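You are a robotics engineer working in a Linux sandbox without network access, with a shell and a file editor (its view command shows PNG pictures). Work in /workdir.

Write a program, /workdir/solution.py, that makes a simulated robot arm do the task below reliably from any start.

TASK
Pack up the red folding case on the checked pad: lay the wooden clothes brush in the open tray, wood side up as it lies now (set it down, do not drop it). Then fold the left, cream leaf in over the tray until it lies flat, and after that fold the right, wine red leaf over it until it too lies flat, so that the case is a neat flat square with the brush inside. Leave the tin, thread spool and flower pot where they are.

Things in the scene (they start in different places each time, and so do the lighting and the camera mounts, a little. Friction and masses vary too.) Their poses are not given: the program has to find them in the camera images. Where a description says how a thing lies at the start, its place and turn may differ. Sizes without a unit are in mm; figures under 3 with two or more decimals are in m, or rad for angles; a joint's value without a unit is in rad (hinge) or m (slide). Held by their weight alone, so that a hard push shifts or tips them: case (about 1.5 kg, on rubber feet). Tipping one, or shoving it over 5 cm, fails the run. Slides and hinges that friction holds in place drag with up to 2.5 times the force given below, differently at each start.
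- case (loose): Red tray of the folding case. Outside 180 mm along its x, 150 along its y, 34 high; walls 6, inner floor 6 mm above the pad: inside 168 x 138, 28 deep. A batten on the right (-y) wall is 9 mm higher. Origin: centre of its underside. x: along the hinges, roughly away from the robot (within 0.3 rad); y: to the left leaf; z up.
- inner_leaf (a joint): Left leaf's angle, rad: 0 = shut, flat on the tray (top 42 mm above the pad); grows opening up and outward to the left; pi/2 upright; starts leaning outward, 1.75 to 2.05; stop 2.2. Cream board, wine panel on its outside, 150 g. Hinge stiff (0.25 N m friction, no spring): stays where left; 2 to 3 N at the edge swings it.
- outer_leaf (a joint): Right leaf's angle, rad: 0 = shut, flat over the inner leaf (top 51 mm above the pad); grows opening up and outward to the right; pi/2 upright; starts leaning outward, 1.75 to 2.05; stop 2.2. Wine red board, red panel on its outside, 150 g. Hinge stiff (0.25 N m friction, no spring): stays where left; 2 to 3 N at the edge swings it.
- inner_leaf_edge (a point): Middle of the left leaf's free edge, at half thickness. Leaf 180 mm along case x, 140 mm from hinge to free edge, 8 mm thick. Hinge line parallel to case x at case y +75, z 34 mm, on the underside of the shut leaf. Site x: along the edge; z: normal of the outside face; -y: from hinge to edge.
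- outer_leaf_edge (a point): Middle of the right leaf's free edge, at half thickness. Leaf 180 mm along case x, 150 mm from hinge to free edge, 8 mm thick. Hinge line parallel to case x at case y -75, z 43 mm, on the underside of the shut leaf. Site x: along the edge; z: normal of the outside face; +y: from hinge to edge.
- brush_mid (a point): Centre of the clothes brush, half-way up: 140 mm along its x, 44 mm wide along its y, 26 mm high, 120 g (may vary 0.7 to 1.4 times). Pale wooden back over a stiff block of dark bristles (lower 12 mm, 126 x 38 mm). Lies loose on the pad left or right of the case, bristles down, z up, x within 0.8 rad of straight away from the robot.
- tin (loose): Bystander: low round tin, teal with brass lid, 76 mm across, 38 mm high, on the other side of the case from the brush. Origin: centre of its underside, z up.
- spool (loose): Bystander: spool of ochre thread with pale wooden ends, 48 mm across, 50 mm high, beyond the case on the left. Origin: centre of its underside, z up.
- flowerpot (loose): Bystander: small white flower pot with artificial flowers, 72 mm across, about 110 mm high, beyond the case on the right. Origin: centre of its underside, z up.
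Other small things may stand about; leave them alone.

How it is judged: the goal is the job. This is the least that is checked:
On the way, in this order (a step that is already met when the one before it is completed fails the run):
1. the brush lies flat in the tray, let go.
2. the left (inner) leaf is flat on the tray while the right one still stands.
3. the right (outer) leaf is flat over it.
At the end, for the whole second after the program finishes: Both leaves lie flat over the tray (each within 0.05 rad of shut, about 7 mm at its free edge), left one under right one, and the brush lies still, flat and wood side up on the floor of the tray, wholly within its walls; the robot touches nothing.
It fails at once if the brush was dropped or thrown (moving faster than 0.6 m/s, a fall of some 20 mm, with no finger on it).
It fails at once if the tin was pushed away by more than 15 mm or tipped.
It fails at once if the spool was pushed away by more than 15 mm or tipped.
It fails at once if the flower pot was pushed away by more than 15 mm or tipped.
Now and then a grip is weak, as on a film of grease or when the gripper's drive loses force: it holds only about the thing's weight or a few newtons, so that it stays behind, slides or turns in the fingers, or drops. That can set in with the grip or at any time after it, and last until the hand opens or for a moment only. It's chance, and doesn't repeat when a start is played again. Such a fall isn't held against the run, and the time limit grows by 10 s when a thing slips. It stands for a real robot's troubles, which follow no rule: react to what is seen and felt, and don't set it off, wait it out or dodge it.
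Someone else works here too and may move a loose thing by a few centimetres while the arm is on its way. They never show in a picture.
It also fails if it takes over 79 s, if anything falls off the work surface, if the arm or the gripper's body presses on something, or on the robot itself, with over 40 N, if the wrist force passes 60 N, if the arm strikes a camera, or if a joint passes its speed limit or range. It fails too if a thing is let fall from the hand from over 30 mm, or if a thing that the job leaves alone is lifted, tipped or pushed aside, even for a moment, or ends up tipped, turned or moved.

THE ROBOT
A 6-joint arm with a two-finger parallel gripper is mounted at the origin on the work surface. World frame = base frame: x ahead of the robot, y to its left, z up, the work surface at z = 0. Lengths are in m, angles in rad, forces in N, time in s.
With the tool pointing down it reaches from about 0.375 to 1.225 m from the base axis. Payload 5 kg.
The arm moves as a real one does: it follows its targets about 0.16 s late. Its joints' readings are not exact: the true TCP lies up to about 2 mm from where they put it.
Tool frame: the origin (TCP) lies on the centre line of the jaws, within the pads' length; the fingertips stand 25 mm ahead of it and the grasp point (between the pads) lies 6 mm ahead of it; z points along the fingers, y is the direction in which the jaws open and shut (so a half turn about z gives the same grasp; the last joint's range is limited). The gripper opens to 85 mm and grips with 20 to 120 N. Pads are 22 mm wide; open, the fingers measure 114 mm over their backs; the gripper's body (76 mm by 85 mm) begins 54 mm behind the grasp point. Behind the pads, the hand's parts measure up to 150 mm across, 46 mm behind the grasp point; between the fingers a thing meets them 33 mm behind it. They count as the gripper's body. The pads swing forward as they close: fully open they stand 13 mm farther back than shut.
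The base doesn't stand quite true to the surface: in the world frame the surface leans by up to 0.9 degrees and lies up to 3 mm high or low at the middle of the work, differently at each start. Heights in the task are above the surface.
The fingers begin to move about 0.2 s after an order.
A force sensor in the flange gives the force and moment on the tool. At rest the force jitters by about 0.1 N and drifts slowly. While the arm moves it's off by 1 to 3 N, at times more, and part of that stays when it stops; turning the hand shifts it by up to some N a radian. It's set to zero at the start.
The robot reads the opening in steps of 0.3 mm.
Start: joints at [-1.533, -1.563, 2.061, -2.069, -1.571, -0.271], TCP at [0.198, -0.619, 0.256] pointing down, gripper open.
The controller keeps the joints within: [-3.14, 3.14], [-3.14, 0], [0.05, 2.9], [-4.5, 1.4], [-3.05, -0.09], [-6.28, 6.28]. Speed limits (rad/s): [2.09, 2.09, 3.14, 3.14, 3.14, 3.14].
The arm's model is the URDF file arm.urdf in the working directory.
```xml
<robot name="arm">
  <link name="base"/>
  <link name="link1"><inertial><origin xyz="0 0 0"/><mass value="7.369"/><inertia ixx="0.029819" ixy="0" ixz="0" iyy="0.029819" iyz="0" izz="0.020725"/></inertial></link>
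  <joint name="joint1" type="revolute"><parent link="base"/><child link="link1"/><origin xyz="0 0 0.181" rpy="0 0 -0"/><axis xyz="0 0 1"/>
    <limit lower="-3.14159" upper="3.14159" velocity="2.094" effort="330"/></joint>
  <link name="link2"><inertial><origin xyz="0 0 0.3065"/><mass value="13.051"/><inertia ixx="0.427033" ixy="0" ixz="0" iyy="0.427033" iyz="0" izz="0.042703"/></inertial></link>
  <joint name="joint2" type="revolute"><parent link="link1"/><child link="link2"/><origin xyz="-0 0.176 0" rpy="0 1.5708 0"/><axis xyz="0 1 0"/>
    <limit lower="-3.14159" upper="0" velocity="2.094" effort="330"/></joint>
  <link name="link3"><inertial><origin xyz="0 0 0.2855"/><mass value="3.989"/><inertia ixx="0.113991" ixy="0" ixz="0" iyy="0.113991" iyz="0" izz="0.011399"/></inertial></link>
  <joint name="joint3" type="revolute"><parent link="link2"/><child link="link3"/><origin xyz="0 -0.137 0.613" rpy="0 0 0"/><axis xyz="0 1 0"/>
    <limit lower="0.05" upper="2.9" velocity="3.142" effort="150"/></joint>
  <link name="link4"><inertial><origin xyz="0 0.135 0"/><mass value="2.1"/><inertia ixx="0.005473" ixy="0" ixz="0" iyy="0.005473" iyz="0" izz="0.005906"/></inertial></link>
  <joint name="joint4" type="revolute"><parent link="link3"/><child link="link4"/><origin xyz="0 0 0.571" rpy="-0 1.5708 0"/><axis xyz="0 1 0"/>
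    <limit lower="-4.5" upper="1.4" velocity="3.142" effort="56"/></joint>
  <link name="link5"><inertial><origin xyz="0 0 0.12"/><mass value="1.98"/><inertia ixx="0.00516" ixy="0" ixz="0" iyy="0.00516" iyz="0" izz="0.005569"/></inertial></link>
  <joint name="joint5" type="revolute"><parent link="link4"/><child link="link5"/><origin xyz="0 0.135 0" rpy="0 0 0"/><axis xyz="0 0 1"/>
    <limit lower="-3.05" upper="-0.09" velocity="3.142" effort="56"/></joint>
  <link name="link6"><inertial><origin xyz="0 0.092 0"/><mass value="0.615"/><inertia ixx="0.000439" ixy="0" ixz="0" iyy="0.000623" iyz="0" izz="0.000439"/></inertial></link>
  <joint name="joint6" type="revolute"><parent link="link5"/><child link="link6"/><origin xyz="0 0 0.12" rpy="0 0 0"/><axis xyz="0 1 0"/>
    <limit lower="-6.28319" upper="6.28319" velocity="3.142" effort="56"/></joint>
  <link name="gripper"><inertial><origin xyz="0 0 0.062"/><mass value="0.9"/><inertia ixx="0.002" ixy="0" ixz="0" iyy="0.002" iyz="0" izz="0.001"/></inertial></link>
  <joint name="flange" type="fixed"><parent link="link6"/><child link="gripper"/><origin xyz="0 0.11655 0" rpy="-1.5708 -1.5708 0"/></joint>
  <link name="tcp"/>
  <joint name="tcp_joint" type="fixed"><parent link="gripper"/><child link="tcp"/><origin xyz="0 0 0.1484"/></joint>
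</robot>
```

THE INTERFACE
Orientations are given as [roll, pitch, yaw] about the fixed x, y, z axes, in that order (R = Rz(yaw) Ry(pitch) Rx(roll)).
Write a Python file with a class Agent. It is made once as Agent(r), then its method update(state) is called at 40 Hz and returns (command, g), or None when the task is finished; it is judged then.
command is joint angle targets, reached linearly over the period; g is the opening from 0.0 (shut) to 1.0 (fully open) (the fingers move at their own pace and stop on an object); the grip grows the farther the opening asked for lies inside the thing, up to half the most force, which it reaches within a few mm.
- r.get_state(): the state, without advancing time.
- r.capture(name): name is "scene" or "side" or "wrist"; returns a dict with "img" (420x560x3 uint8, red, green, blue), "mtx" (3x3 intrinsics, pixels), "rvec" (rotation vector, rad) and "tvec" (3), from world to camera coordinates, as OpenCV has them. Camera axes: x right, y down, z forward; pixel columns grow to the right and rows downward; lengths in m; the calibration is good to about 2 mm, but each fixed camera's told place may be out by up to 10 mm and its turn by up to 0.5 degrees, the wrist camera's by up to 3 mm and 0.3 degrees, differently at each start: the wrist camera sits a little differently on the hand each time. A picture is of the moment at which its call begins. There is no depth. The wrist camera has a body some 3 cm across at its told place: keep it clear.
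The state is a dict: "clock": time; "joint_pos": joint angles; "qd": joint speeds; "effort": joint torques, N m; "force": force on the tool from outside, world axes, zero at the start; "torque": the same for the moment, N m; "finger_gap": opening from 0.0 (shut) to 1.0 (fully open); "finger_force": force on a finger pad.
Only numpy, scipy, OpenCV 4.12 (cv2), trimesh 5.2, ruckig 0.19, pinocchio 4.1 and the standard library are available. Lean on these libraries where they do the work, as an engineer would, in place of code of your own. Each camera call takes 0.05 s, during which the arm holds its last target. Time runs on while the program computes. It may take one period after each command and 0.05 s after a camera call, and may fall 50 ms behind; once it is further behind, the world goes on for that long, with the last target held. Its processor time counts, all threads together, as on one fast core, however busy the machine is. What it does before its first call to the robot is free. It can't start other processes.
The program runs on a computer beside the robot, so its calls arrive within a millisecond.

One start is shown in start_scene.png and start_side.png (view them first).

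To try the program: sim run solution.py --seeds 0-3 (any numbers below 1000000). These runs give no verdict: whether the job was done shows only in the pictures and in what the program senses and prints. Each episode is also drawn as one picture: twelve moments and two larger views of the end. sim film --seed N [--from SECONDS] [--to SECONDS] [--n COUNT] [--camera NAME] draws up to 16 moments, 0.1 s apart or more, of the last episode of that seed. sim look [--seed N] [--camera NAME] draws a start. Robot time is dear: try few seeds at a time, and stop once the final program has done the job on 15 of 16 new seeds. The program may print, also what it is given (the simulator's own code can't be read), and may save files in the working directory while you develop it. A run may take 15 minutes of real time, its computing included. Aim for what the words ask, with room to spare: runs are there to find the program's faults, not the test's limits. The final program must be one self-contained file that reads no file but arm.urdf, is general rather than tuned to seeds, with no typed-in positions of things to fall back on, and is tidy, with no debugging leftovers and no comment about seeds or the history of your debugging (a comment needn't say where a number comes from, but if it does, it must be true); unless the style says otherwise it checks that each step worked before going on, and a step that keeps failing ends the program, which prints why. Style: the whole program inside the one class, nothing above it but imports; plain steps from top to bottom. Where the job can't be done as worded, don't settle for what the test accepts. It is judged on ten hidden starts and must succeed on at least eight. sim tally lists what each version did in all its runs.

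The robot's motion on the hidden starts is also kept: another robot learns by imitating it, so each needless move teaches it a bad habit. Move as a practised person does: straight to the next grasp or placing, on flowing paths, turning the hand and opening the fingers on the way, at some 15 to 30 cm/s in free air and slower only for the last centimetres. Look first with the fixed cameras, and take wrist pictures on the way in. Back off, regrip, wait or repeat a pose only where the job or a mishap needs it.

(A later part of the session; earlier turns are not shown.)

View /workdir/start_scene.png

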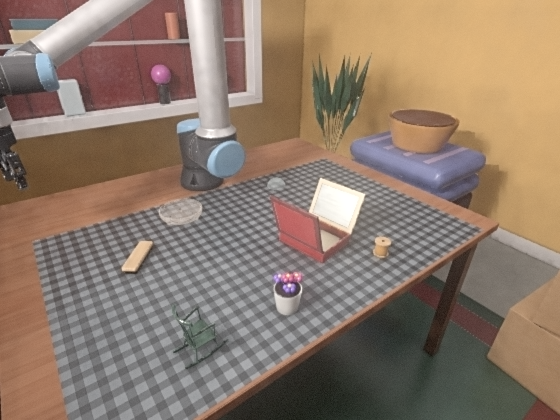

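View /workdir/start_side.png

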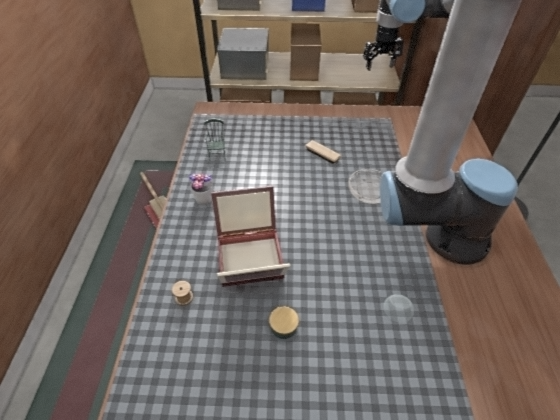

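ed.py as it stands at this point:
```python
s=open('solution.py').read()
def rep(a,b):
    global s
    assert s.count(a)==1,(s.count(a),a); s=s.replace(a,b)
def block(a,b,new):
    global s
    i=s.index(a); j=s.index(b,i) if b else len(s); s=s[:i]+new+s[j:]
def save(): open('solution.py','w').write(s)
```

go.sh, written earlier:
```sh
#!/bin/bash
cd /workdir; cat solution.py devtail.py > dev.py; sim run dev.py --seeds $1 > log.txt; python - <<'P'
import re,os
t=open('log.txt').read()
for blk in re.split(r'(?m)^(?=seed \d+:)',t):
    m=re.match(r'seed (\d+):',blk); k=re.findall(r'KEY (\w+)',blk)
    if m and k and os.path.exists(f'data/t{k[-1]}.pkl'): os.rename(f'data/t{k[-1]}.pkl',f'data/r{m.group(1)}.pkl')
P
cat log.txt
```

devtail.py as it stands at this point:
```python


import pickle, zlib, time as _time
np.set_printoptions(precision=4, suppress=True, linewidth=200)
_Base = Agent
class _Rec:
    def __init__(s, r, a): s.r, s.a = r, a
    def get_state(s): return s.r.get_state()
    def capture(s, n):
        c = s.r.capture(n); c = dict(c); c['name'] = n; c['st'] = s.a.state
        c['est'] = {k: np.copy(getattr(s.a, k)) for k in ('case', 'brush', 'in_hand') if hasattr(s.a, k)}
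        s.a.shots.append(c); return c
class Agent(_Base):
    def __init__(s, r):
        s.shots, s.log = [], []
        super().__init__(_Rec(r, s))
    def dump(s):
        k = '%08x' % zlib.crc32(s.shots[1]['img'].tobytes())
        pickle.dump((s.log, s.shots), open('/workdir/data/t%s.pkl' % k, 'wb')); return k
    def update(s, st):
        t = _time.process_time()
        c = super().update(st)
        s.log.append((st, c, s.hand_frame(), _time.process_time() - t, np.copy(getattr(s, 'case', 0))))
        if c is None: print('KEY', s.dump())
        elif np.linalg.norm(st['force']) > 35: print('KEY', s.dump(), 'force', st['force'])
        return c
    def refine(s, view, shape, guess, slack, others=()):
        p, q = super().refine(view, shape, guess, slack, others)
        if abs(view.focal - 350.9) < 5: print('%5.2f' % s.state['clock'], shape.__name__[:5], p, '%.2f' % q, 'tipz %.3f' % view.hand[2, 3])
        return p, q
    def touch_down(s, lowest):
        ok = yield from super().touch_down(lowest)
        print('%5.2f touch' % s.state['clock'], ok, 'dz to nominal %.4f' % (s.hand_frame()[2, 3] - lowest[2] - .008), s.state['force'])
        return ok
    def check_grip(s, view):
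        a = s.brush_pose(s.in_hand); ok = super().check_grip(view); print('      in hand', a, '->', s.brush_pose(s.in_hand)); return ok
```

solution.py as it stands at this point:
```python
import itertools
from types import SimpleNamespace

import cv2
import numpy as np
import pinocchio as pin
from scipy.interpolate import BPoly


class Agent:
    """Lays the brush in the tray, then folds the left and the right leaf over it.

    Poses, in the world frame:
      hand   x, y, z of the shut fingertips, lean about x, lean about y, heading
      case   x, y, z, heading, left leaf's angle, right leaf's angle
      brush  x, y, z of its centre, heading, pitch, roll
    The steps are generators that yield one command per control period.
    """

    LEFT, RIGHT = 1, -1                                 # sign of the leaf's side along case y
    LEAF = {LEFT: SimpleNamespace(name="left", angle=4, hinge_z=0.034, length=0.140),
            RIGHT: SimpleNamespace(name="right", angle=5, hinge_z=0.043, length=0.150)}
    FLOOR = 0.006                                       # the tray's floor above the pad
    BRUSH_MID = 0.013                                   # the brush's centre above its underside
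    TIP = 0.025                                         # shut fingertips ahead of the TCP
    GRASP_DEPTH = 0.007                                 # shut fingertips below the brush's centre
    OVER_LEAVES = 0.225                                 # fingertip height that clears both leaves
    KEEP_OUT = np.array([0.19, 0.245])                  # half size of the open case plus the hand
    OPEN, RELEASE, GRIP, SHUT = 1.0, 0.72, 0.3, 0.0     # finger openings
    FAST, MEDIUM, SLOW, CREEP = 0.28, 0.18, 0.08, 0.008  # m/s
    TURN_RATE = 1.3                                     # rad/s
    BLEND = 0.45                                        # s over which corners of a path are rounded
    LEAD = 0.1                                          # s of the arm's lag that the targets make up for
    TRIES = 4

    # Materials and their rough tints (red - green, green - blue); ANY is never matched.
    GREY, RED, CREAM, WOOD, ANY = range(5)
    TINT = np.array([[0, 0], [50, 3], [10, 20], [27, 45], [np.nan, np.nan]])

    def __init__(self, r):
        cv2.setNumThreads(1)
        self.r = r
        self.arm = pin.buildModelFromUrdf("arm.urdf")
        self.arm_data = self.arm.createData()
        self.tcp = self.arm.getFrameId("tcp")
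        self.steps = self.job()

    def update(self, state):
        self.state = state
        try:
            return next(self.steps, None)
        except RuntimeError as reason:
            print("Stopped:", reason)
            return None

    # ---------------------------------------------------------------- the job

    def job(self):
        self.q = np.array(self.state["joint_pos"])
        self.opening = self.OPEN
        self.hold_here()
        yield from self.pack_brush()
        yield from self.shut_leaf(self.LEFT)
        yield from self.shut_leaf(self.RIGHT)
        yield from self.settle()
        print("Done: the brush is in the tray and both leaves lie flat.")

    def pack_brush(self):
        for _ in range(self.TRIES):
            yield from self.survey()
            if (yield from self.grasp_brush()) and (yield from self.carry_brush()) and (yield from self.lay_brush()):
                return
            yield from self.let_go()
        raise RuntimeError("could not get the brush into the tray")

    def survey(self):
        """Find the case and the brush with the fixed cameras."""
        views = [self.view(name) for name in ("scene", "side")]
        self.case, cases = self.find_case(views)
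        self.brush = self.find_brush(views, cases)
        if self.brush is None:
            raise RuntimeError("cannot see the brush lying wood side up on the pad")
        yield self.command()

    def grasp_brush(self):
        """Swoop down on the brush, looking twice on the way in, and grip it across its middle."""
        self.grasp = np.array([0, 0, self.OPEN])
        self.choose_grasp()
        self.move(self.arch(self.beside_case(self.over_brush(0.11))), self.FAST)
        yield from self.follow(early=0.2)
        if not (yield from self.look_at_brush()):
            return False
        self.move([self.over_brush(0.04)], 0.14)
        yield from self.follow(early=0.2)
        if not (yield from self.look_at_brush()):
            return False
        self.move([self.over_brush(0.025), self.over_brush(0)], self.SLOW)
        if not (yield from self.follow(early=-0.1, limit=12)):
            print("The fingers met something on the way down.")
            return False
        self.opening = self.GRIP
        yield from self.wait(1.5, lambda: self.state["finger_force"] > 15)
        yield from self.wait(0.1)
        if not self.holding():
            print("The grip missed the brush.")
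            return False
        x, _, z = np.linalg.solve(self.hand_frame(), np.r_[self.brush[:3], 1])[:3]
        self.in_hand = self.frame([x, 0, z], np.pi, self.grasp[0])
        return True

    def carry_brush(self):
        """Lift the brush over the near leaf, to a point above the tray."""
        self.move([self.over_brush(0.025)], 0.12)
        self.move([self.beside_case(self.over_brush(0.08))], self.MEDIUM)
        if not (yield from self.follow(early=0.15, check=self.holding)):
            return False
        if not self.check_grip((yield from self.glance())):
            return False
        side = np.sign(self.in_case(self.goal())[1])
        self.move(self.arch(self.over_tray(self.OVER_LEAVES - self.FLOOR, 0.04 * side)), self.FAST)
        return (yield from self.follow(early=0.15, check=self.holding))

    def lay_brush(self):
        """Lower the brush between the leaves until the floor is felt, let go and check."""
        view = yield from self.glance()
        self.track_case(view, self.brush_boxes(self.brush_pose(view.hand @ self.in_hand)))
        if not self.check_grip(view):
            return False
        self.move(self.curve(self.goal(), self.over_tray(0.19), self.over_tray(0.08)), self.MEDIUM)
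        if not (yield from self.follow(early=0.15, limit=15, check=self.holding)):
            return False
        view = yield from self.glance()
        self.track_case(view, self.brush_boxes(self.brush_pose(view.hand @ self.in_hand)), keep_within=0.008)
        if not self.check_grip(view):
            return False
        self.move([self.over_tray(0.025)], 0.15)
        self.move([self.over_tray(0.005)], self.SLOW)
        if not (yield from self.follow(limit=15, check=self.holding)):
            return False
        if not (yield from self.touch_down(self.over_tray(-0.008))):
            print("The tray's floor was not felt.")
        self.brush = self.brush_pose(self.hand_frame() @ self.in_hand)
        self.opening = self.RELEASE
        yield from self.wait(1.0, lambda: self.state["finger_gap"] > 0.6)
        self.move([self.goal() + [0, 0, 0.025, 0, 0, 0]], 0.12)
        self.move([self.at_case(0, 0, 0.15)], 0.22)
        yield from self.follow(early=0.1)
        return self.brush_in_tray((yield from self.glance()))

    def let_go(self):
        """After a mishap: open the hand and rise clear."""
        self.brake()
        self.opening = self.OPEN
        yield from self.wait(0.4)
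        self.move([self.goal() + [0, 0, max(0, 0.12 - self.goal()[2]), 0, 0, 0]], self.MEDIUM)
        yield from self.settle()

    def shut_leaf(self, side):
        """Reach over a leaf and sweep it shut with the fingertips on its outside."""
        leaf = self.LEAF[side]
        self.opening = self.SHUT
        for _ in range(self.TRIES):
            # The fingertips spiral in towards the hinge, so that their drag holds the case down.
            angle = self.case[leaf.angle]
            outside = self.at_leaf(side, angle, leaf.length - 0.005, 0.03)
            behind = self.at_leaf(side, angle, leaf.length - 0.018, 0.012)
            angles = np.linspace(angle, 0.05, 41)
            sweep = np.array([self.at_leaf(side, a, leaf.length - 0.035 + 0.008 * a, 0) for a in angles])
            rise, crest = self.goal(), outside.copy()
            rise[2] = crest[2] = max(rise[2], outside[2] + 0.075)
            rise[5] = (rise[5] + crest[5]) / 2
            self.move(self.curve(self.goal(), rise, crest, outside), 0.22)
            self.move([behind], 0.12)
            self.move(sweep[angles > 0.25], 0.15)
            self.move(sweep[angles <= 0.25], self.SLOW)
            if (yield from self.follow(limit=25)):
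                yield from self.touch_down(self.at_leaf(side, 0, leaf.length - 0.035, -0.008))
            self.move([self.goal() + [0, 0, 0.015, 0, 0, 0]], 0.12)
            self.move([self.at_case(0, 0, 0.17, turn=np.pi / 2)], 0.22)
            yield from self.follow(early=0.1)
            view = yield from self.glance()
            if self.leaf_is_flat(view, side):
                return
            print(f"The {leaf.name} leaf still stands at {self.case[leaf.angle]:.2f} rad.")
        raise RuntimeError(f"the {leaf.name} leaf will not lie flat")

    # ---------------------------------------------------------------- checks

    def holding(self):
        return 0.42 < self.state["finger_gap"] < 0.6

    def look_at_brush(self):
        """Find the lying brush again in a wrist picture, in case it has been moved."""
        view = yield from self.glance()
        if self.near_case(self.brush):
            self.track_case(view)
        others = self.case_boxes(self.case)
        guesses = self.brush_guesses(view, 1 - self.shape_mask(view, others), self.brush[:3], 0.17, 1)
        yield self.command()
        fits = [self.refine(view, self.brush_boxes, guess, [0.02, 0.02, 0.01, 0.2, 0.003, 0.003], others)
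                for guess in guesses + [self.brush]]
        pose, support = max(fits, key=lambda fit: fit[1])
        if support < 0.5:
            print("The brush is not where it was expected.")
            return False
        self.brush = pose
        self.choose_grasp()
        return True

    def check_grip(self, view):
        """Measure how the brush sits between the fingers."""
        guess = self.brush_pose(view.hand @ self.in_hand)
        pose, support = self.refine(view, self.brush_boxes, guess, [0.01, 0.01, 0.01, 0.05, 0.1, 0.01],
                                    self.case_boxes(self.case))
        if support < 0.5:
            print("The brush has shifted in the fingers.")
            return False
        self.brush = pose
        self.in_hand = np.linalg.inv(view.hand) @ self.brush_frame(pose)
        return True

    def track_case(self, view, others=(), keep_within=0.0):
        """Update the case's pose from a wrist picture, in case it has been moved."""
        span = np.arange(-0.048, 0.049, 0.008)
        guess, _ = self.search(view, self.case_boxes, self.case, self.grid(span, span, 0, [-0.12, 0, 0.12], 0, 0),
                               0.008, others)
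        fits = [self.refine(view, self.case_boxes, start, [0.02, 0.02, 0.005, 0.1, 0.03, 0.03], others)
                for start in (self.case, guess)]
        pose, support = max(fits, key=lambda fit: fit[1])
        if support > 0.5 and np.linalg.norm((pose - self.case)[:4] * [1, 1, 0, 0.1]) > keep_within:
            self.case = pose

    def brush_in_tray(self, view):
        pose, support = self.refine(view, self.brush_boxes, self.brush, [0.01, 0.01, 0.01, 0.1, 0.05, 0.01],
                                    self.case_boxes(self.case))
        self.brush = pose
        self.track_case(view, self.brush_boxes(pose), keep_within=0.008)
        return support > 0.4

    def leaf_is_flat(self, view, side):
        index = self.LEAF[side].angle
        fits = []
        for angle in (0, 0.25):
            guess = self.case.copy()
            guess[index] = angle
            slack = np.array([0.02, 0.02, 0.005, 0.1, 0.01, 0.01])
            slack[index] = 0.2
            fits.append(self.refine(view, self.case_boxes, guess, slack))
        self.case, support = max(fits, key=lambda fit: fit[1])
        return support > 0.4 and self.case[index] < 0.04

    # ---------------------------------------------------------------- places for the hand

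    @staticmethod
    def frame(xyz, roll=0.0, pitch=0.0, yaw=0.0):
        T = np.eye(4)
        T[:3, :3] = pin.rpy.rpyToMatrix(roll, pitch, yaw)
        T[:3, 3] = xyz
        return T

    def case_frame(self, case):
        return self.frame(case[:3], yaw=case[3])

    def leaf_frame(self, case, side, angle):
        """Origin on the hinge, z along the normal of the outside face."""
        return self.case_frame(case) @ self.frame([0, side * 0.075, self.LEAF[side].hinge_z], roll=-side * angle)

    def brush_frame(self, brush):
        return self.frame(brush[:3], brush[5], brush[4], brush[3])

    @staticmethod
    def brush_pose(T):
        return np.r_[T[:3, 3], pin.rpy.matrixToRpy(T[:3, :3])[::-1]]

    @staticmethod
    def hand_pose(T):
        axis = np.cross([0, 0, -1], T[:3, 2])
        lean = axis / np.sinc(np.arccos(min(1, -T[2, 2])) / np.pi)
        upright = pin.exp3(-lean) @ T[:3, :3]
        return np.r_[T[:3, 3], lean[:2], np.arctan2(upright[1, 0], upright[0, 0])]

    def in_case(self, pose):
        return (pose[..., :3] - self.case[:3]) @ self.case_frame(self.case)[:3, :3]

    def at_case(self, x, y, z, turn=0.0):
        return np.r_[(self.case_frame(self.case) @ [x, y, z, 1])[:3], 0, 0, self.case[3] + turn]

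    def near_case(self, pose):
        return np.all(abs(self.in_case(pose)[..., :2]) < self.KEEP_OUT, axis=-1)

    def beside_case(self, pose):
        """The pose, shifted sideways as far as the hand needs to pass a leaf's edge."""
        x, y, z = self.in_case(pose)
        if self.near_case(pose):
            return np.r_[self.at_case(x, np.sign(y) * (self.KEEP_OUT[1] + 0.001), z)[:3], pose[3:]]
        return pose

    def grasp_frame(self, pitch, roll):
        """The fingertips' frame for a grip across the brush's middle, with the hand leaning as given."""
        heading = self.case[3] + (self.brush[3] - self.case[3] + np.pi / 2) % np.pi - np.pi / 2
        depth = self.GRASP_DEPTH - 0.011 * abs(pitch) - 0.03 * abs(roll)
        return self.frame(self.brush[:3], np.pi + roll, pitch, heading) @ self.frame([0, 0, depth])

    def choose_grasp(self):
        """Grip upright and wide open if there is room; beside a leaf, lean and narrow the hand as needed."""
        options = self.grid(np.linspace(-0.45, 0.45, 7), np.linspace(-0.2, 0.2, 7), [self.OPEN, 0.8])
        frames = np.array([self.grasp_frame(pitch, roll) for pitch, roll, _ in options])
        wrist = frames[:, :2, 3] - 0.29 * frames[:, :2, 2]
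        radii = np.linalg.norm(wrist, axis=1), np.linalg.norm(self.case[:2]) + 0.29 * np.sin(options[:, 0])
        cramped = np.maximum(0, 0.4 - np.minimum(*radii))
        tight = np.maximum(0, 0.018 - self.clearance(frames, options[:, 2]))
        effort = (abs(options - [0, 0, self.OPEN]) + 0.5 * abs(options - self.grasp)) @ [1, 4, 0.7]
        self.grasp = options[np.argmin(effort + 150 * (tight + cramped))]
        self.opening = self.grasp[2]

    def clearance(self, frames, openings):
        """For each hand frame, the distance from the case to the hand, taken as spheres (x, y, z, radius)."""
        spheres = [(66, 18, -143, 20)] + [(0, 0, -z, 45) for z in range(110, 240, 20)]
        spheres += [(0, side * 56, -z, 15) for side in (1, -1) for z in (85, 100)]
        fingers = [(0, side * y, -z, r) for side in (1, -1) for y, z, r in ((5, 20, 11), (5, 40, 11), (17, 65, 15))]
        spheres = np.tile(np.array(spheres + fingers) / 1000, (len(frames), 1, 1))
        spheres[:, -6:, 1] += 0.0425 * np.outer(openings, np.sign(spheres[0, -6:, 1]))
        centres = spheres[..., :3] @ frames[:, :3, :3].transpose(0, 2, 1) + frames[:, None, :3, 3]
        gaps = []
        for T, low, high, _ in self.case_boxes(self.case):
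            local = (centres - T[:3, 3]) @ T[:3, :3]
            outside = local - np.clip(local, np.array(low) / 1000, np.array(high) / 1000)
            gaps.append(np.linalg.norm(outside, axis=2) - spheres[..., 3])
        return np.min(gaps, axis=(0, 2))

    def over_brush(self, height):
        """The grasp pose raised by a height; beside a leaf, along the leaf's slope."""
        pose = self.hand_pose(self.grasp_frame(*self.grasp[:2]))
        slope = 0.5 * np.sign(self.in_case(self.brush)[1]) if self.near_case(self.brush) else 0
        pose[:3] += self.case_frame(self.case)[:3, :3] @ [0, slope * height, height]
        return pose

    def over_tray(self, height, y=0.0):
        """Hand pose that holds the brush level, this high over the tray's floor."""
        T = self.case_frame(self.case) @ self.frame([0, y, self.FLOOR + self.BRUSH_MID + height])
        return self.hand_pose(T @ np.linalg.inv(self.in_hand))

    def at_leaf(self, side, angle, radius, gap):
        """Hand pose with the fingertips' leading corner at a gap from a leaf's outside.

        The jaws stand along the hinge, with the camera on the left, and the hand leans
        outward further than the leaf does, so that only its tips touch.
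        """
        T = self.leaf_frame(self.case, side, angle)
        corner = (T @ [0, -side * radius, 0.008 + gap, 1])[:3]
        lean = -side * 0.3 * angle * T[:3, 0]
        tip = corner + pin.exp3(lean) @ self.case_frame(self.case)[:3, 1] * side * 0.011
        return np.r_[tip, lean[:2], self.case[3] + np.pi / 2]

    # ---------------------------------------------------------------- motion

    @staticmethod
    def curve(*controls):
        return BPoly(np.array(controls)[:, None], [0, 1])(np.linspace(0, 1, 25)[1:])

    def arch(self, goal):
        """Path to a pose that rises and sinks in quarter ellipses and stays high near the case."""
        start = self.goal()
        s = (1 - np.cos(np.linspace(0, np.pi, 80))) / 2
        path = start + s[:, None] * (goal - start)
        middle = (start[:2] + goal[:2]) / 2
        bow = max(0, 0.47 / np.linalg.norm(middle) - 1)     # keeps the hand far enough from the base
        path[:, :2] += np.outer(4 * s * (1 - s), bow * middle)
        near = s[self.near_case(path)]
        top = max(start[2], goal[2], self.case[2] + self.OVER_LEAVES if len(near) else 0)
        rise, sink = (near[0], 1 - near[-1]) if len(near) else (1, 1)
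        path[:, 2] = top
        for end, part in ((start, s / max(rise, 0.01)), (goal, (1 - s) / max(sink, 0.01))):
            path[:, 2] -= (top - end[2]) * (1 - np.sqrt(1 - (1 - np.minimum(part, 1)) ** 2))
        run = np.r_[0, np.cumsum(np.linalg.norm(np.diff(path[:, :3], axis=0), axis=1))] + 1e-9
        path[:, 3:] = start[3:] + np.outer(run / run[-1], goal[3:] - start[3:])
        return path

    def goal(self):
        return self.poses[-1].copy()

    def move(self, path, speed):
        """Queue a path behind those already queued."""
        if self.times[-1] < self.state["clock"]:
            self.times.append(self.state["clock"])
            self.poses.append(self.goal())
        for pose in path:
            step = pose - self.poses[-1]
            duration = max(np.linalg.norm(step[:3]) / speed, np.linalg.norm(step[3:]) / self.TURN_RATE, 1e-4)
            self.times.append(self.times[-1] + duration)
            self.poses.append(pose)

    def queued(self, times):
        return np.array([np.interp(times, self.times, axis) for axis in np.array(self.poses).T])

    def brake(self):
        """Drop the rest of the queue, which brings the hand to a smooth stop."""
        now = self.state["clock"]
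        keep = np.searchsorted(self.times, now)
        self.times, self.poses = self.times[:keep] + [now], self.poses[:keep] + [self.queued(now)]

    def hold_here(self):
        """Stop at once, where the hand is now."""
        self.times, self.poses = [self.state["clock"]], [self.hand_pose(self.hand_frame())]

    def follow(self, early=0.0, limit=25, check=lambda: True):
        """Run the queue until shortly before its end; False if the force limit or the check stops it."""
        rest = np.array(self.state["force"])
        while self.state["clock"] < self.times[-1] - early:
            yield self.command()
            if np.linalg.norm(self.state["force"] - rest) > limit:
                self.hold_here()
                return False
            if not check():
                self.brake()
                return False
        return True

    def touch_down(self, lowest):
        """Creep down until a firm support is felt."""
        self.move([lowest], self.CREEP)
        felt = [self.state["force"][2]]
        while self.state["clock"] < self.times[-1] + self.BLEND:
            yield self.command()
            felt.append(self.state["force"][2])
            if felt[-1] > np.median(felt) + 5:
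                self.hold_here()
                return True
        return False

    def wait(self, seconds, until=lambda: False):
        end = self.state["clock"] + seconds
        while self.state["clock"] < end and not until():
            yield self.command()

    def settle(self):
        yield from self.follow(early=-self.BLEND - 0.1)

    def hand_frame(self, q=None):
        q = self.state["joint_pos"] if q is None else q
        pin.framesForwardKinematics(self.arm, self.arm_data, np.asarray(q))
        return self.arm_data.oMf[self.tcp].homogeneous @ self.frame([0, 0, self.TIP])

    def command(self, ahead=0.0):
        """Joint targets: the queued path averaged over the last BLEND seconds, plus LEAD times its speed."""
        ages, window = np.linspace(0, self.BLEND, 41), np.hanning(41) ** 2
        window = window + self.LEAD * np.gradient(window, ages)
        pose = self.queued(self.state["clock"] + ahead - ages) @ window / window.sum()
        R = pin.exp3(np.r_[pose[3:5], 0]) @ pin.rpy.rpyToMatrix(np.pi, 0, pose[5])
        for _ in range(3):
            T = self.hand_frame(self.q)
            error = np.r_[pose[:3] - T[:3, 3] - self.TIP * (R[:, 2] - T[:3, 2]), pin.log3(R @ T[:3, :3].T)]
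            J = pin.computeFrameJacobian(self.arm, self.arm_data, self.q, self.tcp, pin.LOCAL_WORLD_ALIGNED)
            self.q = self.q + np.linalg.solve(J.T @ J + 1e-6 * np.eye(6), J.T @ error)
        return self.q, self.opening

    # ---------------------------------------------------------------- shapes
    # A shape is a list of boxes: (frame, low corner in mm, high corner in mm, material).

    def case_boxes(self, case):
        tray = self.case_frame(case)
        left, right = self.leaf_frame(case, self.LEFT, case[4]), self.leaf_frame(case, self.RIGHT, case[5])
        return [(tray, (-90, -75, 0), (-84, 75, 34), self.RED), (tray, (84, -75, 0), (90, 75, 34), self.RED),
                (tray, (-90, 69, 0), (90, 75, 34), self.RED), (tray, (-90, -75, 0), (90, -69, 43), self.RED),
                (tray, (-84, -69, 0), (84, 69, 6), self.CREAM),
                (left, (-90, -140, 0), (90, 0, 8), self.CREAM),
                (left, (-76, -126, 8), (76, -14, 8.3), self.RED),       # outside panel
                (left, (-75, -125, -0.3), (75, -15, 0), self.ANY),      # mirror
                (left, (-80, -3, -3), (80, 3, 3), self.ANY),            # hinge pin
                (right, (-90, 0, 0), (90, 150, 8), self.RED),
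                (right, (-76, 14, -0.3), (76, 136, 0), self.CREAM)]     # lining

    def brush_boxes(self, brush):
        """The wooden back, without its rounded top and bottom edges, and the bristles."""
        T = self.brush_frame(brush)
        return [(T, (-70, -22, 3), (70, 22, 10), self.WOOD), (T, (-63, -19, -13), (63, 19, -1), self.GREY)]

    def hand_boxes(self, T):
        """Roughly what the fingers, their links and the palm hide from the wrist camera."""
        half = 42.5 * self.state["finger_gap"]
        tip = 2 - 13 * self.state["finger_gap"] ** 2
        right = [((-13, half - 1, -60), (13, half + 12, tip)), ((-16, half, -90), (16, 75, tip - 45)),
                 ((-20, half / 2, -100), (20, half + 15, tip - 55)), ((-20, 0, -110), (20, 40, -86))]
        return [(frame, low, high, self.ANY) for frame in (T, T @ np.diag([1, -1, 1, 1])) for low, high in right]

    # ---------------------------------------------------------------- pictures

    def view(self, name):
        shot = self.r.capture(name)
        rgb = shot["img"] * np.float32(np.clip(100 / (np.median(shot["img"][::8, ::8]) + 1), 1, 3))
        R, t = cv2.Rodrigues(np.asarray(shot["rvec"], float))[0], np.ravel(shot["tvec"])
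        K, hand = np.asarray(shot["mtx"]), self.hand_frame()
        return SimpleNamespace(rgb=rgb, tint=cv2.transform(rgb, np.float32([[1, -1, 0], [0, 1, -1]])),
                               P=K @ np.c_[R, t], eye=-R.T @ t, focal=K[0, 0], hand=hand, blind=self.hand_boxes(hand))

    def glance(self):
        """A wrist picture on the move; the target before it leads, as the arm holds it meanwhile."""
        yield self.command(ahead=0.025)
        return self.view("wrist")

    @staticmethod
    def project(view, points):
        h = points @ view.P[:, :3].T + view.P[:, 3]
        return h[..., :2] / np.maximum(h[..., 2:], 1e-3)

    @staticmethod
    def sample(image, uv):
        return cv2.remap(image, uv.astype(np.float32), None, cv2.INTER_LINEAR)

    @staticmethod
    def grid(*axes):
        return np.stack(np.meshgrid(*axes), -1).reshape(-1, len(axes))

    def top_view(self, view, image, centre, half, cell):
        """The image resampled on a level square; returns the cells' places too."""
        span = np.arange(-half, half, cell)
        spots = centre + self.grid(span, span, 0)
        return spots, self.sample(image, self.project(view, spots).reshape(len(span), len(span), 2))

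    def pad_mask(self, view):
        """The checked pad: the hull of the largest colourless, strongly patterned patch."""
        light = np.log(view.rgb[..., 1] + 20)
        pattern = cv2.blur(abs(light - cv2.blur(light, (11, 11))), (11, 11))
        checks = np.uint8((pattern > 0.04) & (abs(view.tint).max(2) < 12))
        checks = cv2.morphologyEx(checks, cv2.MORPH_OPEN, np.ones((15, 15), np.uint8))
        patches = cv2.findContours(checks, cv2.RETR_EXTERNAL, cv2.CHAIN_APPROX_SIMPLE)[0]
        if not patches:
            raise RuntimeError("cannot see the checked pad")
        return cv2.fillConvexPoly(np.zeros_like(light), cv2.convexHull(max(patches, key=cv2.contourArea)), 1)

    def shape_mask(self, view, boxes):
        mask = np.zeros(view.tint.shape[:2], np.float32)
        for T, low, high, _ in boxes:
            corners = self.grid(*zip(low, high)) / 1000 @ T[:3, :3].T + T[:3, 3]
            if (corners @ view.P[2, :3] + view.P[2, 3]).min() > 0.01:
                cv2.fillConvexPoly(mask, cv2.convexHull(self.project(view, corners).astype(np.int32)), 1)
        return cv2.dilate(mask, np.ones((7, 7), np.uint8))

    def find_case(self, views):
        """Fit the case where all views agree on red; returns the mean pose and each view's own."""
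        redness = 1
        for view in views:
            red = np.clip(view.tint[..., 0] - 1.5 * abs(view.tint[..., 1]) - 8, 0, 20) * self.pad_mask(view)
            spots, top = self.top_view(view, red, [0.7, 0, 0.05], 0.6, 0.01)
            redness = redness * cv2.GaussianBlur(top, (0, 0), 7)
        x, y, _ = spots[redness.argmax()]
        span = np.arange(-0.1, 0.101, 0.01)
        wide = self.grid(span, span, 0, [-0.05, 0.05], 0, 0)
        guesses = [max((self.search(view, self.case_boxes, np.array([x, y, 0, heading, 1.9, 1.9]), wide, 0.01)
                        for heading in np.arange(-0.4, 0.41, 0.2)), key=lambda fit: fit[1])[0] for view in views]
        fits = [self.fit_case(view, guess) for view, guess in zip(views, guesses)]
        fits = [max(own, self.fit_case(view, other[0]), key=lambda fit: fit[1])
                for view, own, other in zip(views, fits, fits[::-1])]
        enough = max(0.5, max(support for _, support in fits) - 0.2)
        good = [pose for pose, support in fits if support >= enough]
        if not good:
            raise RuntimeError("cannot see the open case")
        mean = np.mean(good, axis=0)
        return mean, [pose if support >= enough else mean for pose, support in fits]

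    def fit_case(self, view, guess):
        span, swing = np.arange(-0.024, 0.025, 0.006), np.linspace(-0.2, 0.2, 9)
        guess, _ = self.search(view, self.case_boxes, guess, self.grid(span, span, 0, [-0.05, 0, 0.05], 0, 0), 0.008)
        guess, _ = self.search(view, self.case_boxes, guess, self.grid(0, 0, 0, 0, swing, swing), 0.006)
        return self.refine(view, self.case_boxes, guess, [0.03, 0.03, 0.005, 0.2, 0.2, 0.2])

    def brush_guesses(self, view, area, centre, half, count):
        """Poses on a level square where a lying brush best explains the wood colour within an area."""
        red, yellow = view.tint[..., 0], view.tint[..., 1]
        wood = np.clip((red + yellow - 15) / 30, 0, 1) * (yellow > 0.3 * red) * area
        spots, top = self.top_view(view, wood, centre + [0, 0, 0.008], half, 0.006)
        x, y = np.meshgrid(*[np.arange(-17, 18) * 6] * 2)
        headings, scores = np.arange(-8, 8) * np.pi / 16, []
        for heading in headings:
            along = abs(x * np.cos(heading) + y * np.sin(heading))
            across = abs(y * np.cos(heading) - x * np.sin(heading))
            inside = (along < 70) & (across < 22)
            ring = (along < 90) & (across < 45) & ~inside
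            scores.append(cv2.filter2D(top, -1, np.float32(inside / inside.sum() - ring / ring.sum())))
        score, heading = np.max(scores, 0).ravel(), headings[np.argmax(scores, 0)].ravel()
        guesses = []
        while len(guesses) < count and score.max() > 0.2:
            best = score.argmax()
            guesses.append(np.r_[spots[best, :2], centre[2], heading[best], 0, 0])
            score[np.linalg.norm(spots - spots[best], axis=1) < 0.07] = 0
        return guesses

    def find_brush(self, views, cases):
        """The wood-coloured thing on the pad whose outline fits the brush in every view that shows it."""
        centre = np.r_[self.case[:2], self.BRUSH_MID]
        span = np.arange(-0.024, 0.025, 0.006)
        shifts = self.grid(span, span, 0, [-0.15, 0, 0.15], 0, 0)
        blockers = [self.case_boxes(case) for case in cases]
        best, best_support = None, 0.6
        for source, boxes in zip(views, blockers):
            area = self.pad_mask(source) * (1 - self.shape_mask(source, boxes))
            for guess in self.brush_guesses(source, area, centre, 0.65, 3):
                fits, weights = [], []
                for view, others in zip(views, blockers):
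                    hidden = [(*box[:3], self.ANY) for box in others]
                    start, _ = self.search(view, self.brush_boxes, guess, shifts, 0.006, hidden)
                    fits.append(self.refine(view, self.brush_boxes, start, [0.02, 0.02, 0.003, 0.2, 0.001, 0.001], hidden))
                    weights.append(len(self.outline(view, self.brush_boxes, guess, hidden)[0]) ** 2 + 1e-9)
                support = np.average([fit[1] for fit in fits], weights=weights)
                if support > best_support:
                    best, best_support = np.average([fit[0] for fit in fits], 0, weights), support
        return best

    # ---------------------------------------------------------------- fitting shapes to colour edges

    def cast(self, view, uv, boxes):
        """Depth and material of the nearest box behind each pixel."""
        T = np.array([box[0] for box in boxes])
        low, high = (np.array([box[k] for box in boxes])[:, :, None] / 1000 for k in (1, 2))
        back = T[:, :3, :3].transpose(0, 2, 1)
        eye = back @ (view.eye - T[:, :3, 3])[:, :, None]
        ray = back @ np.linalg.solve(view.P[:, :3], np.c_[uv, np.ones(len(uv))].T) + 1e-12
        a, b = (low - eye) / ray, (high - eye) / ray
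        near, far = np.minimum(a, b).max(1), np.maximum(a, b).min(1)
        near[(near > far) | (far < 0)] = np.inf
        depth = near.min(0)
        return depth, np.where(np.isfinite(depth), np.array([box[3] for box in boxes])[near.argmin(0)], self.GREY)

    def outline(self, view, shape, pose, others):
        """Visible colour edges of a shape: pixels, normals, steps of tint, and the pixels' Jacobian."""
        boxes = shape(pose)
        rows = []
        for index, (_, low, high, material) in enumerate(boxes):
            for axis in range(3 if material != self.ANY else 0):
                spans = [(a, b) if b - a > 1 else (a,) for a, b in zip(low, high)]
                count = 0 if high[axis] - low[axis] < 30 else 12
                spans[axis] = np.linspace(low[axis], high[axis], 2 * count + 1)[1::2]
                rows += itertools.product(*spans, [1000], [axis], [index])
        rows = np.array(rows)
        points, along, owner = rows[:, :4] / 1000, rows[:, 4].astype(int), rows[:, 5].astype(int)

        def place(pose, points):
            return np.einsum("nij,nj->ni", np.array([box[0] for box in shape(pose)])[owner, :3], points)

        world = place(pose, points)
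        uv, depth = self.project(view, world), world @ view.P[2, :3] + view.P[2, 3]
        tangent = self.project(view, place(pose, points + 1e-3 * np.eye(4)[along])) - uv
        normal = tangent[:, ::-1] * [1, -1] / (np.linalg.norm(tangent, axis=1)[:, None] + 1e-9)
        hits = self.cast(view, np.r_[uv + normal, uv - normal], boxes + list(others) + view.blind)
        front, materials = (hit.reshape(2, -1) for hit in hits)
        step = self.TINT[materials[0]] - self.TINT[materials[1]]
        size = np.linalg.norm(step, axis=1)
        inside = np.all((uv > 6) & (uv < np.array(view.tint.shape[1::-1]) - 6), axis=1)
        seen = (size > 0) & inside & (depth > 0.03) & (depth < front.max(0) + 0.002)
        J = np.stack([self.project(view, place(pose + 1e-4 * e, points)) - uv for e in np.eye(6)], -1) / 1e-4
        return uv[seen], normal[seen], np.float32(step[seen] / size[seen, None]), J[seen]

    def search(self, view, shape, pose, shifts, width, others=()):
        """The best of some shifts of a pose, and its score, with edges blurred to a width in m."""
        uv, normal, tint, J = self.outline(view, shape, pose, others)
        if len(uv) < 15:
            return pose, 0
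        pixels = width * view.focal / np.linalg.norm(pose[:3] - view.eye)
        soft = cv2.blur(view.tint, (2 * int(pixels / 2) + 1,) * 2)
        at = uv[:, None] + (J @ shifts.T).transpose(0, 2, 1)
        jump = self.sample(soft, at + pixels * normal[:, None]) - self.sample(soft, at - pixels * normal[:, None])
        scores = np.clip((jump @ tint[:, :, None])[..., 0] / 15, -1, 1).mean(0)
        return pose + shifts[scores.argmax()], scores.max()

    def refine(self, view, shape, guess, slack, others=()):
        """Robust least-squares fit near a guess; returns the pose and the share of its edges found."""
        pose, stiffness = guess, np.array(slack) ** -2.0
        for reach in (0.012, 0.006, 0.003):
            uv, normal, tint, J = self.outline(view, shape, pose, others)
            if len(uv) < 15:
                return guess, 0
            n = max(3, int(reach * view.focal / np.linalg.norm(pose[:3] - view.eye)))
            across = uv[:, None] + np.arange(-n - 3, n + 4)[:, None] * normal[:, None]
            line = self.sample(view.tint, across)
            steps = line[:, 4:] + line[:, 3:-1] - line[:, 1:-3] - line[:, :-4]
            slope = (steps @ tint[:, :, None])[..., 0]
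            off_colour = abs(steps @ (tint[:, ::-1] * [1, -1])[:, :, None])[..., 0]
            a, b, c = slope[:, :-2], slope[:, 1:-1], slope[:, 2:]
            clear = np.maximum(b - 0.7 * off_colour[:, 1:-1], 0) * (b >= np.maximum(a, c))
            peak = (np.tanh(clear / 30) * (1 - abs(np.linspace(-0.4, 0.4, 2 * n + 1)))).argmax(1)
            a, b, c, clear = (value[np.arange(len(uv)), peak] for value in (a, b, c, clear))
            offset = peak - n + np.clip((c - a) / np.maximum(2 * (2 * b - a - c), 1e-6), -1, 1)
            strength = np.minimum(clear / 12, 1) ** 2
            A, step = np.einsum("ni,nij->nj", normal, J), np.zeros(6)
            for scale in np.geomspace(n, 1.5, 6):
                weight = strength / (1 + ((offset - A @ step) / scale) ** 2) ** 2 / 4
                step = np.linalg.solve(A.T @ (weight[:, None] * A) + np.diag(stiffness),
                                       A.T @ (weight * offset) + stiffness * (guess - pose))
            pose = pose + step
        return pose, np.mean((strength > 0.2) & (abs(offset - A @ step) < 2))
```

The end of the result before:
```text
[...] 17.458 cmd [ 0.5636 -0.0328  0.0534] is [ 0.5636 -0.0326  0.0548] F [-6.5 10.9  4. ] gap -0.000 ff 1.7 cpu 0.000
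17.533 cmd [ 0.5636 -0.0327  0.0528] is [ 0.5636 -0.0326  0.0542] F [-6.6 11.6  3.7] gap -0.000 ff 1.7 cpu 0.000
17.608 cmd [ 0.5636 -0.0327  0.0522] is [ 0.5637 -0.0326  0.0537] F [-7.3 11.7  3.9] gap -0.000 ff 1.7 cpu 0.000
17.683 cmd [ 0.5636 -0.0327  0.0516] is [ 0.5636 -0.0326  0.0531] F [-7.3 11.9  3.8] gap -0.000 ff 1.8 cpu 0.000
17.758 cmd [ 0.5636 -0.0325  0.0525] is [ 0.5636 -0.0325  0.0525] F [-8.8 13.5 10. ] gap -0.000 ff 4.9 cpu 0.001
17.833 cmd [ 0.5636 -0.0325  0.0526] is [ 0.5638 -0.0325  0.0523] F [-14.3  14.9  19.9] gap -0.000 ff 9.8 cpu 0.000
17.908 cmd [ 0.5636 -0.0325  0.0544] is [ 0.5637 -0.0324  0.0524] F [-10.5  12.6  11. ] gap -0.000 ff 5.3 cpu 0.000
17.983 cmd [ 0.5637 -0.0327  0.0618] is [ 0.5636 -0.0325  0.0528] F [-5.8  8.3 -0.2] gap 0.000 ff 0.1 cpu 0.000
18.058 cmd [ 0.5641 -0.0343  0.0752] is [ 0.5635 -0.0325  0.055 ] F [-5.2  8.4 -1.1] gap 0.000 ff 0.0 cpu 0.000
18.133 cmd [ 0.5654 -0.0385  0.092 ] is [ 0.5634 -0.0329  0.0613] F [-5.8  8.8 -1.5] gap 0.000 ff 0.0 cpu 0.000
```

```bash
cd /workdir; python - <<'E'
from ed import *
block('    def follow(','    def touch_down(','''    def follow(self, early=0.0, jolt=15, check=lambda: True):
        """Run the queue until shortly before its end; False if a jolt, in N, or the check stops it."""
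        usual = np.array(self.state["force"])
        while self.state["clock"] < self.times[-1] - early:
            yield self.command()
            usual += 0.04 * (self.state["force"] - usual)    # the sensor's zero wanders as the hand moves
            if np.linalg.norm(self.state["force"] - usual) > jolt:
                print("The hand met something.")
                self.hold_here()
                return False
            if not check():
                print("The brush has left the fingers.")
                self.brake()
                return False
        return True

''')
rep('''        if not (yield from self.follow(early=-0.1, limit=12)):
            print("The fingers met something on the way down.")
''','''        if not (yield from self.follow(early=-0.1, jolt=10)):
''')
rep("early=0.15, limit=15, check","early=0.15, check")
rep("follow(limit=15, check","follow(check")
rep('''            if (yield from self.follow(limit=25)):
                yield from self.touch_down(self.at_leaf(side, 0, leaf.length - 0.035, -0.008))
''','''            lowest = self.at_leaf(side, 0, leaf.length - 0.035, -0.008)
            landed = (yield from self.follow(jolt=20)) and (yield from self.touch_down(lowest))
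''')
rep('''            if self.leaf_is_flat(view, side):
''','''            if self.leaf_angle(view, side) < (0.1 if landed else 0.03):
''')
rep("def leaf_is_flat(self, view, side):\n",'def leaf_angle(self, view, side):\n        """Measure a leaf that has just been pushed, and the case with it."""\n')
rep("        return support > 0.4 and self.case[index] < 0.04","        return self.case[index] if support > 0.4 else np.inf")
rep('''                (right, (-90, 0, 0), (90, 150, 8), self.RED),
''','''                (right, (-90, 0, 0), (90, 150, 8), self.RED),
                (right, (-80, -3, -3), (80, 3, 3), self.ANY),           # hinge pin
''')
block('    def check_grip(','    def track_case(','''    def check_grip(self, view):
        """Measure how the brush sits between the fingers; it counts as tipped only if clearly so."""
        guess, others = self.brush_pose(view.hand @ self.in_hand), self.case_boxes(self.case)
        level, tipped = (self.refine(view, self.brush_boxes, guess, [0.01, 0.01, 0.01, 0.01, pitch, 0.002], others)
                         for pitch in (0.002, 0.2))
        pose, support = tipped if abs(tipped[0][4] - guess[4]) > 0.06 and tipped[1] > level[1] else level
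        if support < 0.5:
            print("The brush has shifted in the fingers.")
            return False
        self.in_hand = np.linalg.inv(view.hand) @ self.brush_frame(pose)
        return True

''')
rep("(-70, -22, 3), (70, 22, 10)","(-70, -22, 4), (70, 22, 11)")
rep("np.median(felt) + 5","np.median(felt) + 4")
save()
E
sed -i 's/^        if abs(view.focal - 350.9) < 5: print/        if abs(view.focal - 350.9) < 5 and (q < .75 or VERB): print/; s/^_Base = Agent/_Base = Agent\nVERB = 0/' devtail.py
cat >> devtail.py <<'E'
    def choose_grasp(s):
        super().choose_grasp(); print('%5.2f' % s.state['clock'], 'brush', s.brush[:4], 'grasp', s.grasp, 'case', s.case)
    def leaf_angle(s, view, side):
        a = super().leaf_angle(view, side); print('%5.2f' % s.state['clock'], 'leaf', s.case); return a
E
sed -i "s/print('      in hand', a, '->', s.brush_pose(s.in_hand))/print('%5.2f in hand' % s.state['clock'], s.brush_pose(s.in_hand)[:5], 'case', s.case)/" devtail.py
./go.sh 20-22; ./go.sh 3
```

```text
seed 20: ran (25.53 s, 0.73 s of it while the program computed)
  peaks (forces smoothed over 0.04 s; joint_speed as a share of its limit): {'wrist_N': 34.28, 'joint_speed': 0.41}; upsets: ['brush was moved 26 mm at 1.8 s']
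  printed:
     0.49 brush [ 0.3894 -0.1946  0.0132 -0.2896] grasp [0.45   0.1333 0.8   ] case [ 0.4775 -0.0378 -0.0004 -0.0069  1.9287  1.767 ]
     1.82 case_ [ 0.4781 -0.0281  0.0003 -0.0149  1.9287  1.767 ] 0.23 tipz 0.197
     1.89 brush [ 0.3952 -0.1803  0.0124 -0.2623 -0.     -0.    ] 0.29 tipz 0.197
     1.89 brush [ 0.3581 -0.1682  0.0104 -0.2606] grasp [0.45 0.2  0.8 ] case [ 0.4734 -0.033  -0.     -0.091   1.9287  1.7661]
     2.77 brush [ 0.3595 -0.173   0.0135 -0.2611] grasp [0.45 0.2  0.8 ] case [ 0.467  -0.0265  0.0007  0.0223  1.9287  1.7583]
     4.67 brush [ 0.3626 -0.2071  0.0536 -0.3474  0.0077  0.1798] 0.49 tipz 0.058
     4.67 brush [ 0.363  -0.2075  0.054  -0.3478  0.0027  0.1798] 0.42 tipz 0.058
    The brush has shifted in the fingers.
     4.67 in hand [-0.0001  0.      0.0042  0.      0.45  ] case [ 0.467  -0.0265  0.0007  0.0223  1.9287  1.7583]
     6.31 brush [ 0.3766 -0.2706  0.0127 -0.1146] grasp [-0.  0.  1.] case [ 0.4771 -0.037  -0.0005 -0.0093  1.9075  1.7587]
     7.13 brush [ 0.3708 -0.267   0.0147 -0.0913] grasp [-0.  0.  1.] case [ 0.4653 -0.0275  0.0001  0.0318  1.9075  1.7463]
     7.61 case_ [ 0.4653 -0.0275  0.0001  0.0318  1.9075  1.7463] 0.00 tipz 0.103
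     7.61 case_ [ 0.4653 -0.0275  0.0001  0.0318  1.9075  1.7463] 0.00 tipz 0.103
     7.68 brush [ 0.3701 -0.2659  0.014  -0.0909] grasp [-0.  0.  1.] case [ 0.4653 -0.0275  0.0001  0.0318  1.9075  1.7463]
     9.53 in hand [ 0.0018 -0.001  -0.0062 -0.0004  0.0001] case [ 0.4653 -0.0275  0.0001  0.0318  1.9075  1.7463]
    10.88 in hand [ 0.0016 -0.001  -0.0067 -0.0013  0.0001] case [ 0.4673 -0.0321  0.0026  0.0307  1.9091  1.7555]
    11.68 in hand [ 0.0014 -0.001  -0.0081 -0.0012  0.0001] case [ 0.4673 -0.0321  0.0026  0.0307  1.9091  1.7555]
    13.51 touch True dz to nominal -0.0013 [-8.3197 -3.0903  9.8489]
    KEY 6877aee4 force [-21.6826   2.2933  37.2457]
    KEY 6877aee4 force [-21.7399   2.0194  36.1408]
    18.78 touch True dz to nominal -0.0009 [ -0.8953 -11.4601   9.3232]
    19.36 leaf [ 0.4698 -0.0344  0.0003  0.0299  0.0135  1.7555]
    23.06 touch True dz to nominal 0.0010 [ 1.2574 -5.0171  9.4309]
    23.61 case_ [ 0.4703 -0.0348  0.0028  0.0269  0.0135 -0.0195] 0.62 tipz 0.092
    23.61 case_ [ 0.4561 -0.0363 -0.0002  0.0264  0.014   0.3137] 0.55 tipz 0.092
    23.61 leaf [ 0.4703 -0.0348  0.0028  0.0269  0.0135 -0.0195]
    Done: the brush is in the tray and both leaves lie flat.
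    KEY 6877aee4
seed 21: ran (24.8 s, 0.42 s of it while the program computed)
  peaks (forces smoothed over 0.04 s; joint_speed as a share of its limit): {'wrist_N': 21.55, 'joint_speed': 0.43}
  printed:
     0.55 brush [0.4208 0.2592 0.013  0.4236] grasp [0.45 0.   1.  ] case [ 0.5049  0.0625  0.0014 -0.2354  1.9788  2.0321]
     4.38 case_ [ 0.5185  0.0642  0.0065 -0.2211  1.9707  2.0347] 0.64 tipz 0.231
     4.38 case_ [ 0.5185  0.0641  0.0064 -0.2221  1.9554  2.034 ] 0.66 tipz 0.231
     4.45 brush [0.4294 0.2562 0.0156 0.4338] grasp [0.45 0.   1.  ] case [ 0.5185  0.0641  0.0064 -0.2221  1.9554  2.034 ]
     5.08 brush [0.4291 0.257  0.0157 0.4348] grasp [0.45 0.   1.  ] case [ 0.5167  0.0643  0.0059 -0.2582  1.9468  2.034 ]
     7.10 in hand [-0.0007 -0.0016  0.0024  0.0052  0.4499] case [ 0.5167  0.0643  0.0059 -0.2582  1.9468  2.034 ]
     8.50 in hand [-0.001  -0.0012  0.0026  0.0013  0.45  ] case [ 0.5185  0.0634  0.0078 -0.2263  1.9442  2.0441]
     9.32 in hand [-0.0013 -0.0013  0.0023  0.0028  0.4499] case [ 0.5185  0.0634  0.0078 -0.2263  1.9442  2.0441]
    11.97 touch True dz to nominal -0.0077 [-4.0363  1.6361  4.8925]
    17.68 touch True dz to nominal -0.0041 [-5.7707 -3.7869 10.7148]
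    18.27 case_ [ 0.5144  0.0605  0.0084 -0.2294  0.0166  2.0441] 0.62 tipz 0.097
    18.27 leaf [ 0.511   0.0615  0.0025 -0.23    0.0079  2.0441]
    22.32 touch True dz to nominal 0.0009 [-4.0074  1.8183  7.5093]
    22.88 case_ [ 0.5115  0.0612  0.0047 -0.2344  0.0079 -0.0206] 0.64 tipz 0.094
    22.88 case_ [ 0.4985  0.0637  0.0047 -0.2258  0.0072  0.3183] 0.57 tipz 0.094
    22.88 leaf [ 0.5115  0.0612  0.0047 -0.2344  0.0079 -0.0206]
    Done: the brush is in the tray and both leaves lie flat.
    KEY fb08354e
seed 22: ran (25.73 s, 0.36 s of it while the program computed)
  peaks (forces smoothed over 0.04 s; joint_speed as a share of its limit): {'wrist_N': 55.93, 'joint_speed': 0.65}
  printed:
     0.48 brush [ 0.5236 -0.2242  0.0131  0.2565] grasp [-0.45  0.    0.8 ] case [ 0.5787 -0.0415  0.0015  0.0899  1.8945  2.0528]
     2.18 brush [ 0.5246 -0.227   0.0076  0.2633] grasp [-0.45  0.    0.8 ] case [ 0.577  -0.0438 -0.003   0.1051  1.8945  2.0528]
     2.81 brush [ 0.5272 -0.2266  0.0031  0.2665] grasp [-0.45  0.    0.8 ] case [ 0.5791 -0.0442 -0.0039  0.102   1.8945  2.052 ]
     4.66 in hand [ 0.002  -0.001  -0.006  -0.0012 -0.45  ] case [ 0.5791 -0.0442 -0.0039  0.102   1.8945  2.052 ]
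     5.96 in hand [ 0.0022 -0.0009 -0.0053 -0.0029 -0.45  ] case [ 0.5811 -0.0459 -0.0059  0.1087  1.8974  2.031 ]
     6.78 in hand [ 0.0021 -0.0009 -0.0054 -0.002  -0.45  ] case [ 0.5811 -0.0459 -0.0059  0.1087  1.8974  2.031 ]
     8.43 touch True dz to nominal 0.0002 [0.6235 0.0766 4.312 ]
    12.93 touch True dz to nominal 0.0059 [-5.3534 -0.5892 30.1833]
    The hand met something.
    KEY 84ba603c force [-17.4782   5.4784  50.5131]
    12.98 leaf [ 0.5828 -0.0478 -0.0024  0.1104  0.005   2.031 ]
    KEY 84ba603c force [-23.4639   7.1077  60.2123]
    KEY 84ba603c force [-18.7184   5.9233  40.7291]
    The hand met something.
    KEY 84ba603c force [-16.824    5.3763  35.9876]
    KEY 84ba603c force [-15.544    5.2159  32.3481]
    The hand met something.
    13.31 case_ [ 0.5828 -0.0478 -0.0024  0.1104  0.005   0.    ] 0.00 tipz 0.042
    13.31 case_ [ 0.5838 -0.046  -0.0024  0.109   0.005   0.2585] 0.12 tipz 0.042
    13.31 leaf [ 0.5838 -0.046  -0.0024  0.109   0.005   0.2585]
    The right leaf still stands at 0.26 rad.
    16.61 touch True dz to nominal -0.0064 [0.5036 2.6848 6.8722]
    17.18 case_ [ 0.5847 -0.0474 -0.0023  0.1097  0.005   0.0094] 0.25 tipz 0.088
    17.18 case_ [ 0.5837 -0.0474 -0.0016  0.1105  0.0051  0.2724] 0.27 tipz 0.088
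    17.18 leaf [ 0.5837 -0.0474 -0.0016  0.1105  0.0051  0.2724]
    The right leaf still stands at 0.27 rad.
    20.23 touch True dz to nominal -0.0071 [0.1825 2.2799 7.9587]
    20.81 case_ [ 0.5832 -0.0474 -0.0015  0.1098  0.0051  0.0127] 0.28 tipz 0.088
    20.81 case_ [ 0.5835 -0.0473 -0.0015  0.1093  0.0051  0.2833] 0.27 tipz 0.088
    20.81 leaf [ 0.5832 -0.0474 -0.0015  0.1098  0.0051  0.0127]
    The right leaf still stands at 0.01 rad.
    23.81 touch True dz to nominal -0.0071 [1.8029 1.9385 4.8395]
    24.38 case_ [ 0.5835 -0.0473 -0.0014  0.1087  0.0051  0.0123] 0.25 tipz 0.088
    24.38 case_ [ 0.5836 -0.0473 -0.0013  0.1089  0.0051  0.2697] 0.27 tipz 0.088
    24.38 leaf [ 0.5836 -0.0473 -0.0013  0.1089  0.0051  0.2697]
    The right leaf still stands at 0.27 rad.
    Stopped: the right leaf will not lie flat
    KEY 84ba603c
seed 20 drawn, picture: /workdir/pics/film_54_20.png
seed 21 drawn, picture: /workdir/pics/film_54_21.png
seed 22 drawn, picture: /workdir/pics/film_54_22.png
3 run
seed 3: ran (23.62 s, 0.42 s of it while the program computed)
  peaks (forces smoothed over 0.04 s; joint_speed as a share of its limit): {'wrist_N': 33.47, 'joint_speed': 0.36}; upsets: ['brush was moved 25 mm at 4.0 s']
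  printed:
     0.55 brush [ 0.3633  0.3607  0.0131 -0.4984] grasp [-0.  0.  1.] case [ 0.4492  0.0142 -0.0003  0.0189  1.7931  1.8836]
     4.47 brush [ 0.3671  0.3684  0.0138 -0.4775 -0.      0.    ] 0.00 tipz 0.220
     4.47 brush [ 0.3409  0.3918  0.0071 -0.491 ] grasp [-0.  0.  1.] case [ 0.4492  0.0142 -0.0003  0.0189  1.7931  1.8836]
     5.08 brush [ 0.342   0.3924  0.0078 -0.4963] grasp [-0.  0.  1.] case [ 0.4492  0.0142 -0.0003  0.0189  1.7931  1.8836]
     6.80 in hand [ 0.0005 -0.0009 -0.0082 -0.0013  0.0001] case [ 0.4492  0.0142 -0.0003  0.0189  1.7931  1.8836]
     8.38 in hand [ 0.0004 -0.0008 -0.0085 -0.0008  0.0001] case [ 0.4498  0.0168 -0.0009  0.0661  1.7816  1.8883]
     9.20 in hand [ 0.0002 -0.0007 -0.0078 -0.0002  0.0002] case [ 0.4498  0.0168 -0.0009  0.0661  1.7816  1.8883]
    11.25 touch True dz to nominal -0.0030 [-6.2822  2.4739 10.7366]
    KEY dead0ebc force [-17.6136   6.0918  34.8115]
    KEY dead0ebc force [-18.1808   6.0885  34.6584]
    16.65 touch True dz to nominal -0.0024 [-5.2407 -6.5018 14.8391]
    The hand met something.
    16.90 leaf [ 0.4453  0.0153 -0.0031  0.0669 -0.0013  1.8883]
    21.15 touch True dz to nominal 0.0000 [-3.1857  3.9423 10.9558]
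    21.70 case_ [ 0.4458  0.0143 -0.0024  0.0619 -0.0013 -0.0105] 0.59 tipz 0.088
    21.70 case_ [ 0.4495  0.0139 -0.0001  0.0642 -0.0017  0.3131] 0.53 tipz 0.088
    21.70 leaf [ 0.4458  0.0143 -0.0024  0.0619 -0.0013 -0.0105]
    Done: the brush is in the tray and both leaves lie flat.
    KEY dead0ebc
seed 3 drawn, picture: /workdir/pics/film_55_3.png
1 run
```

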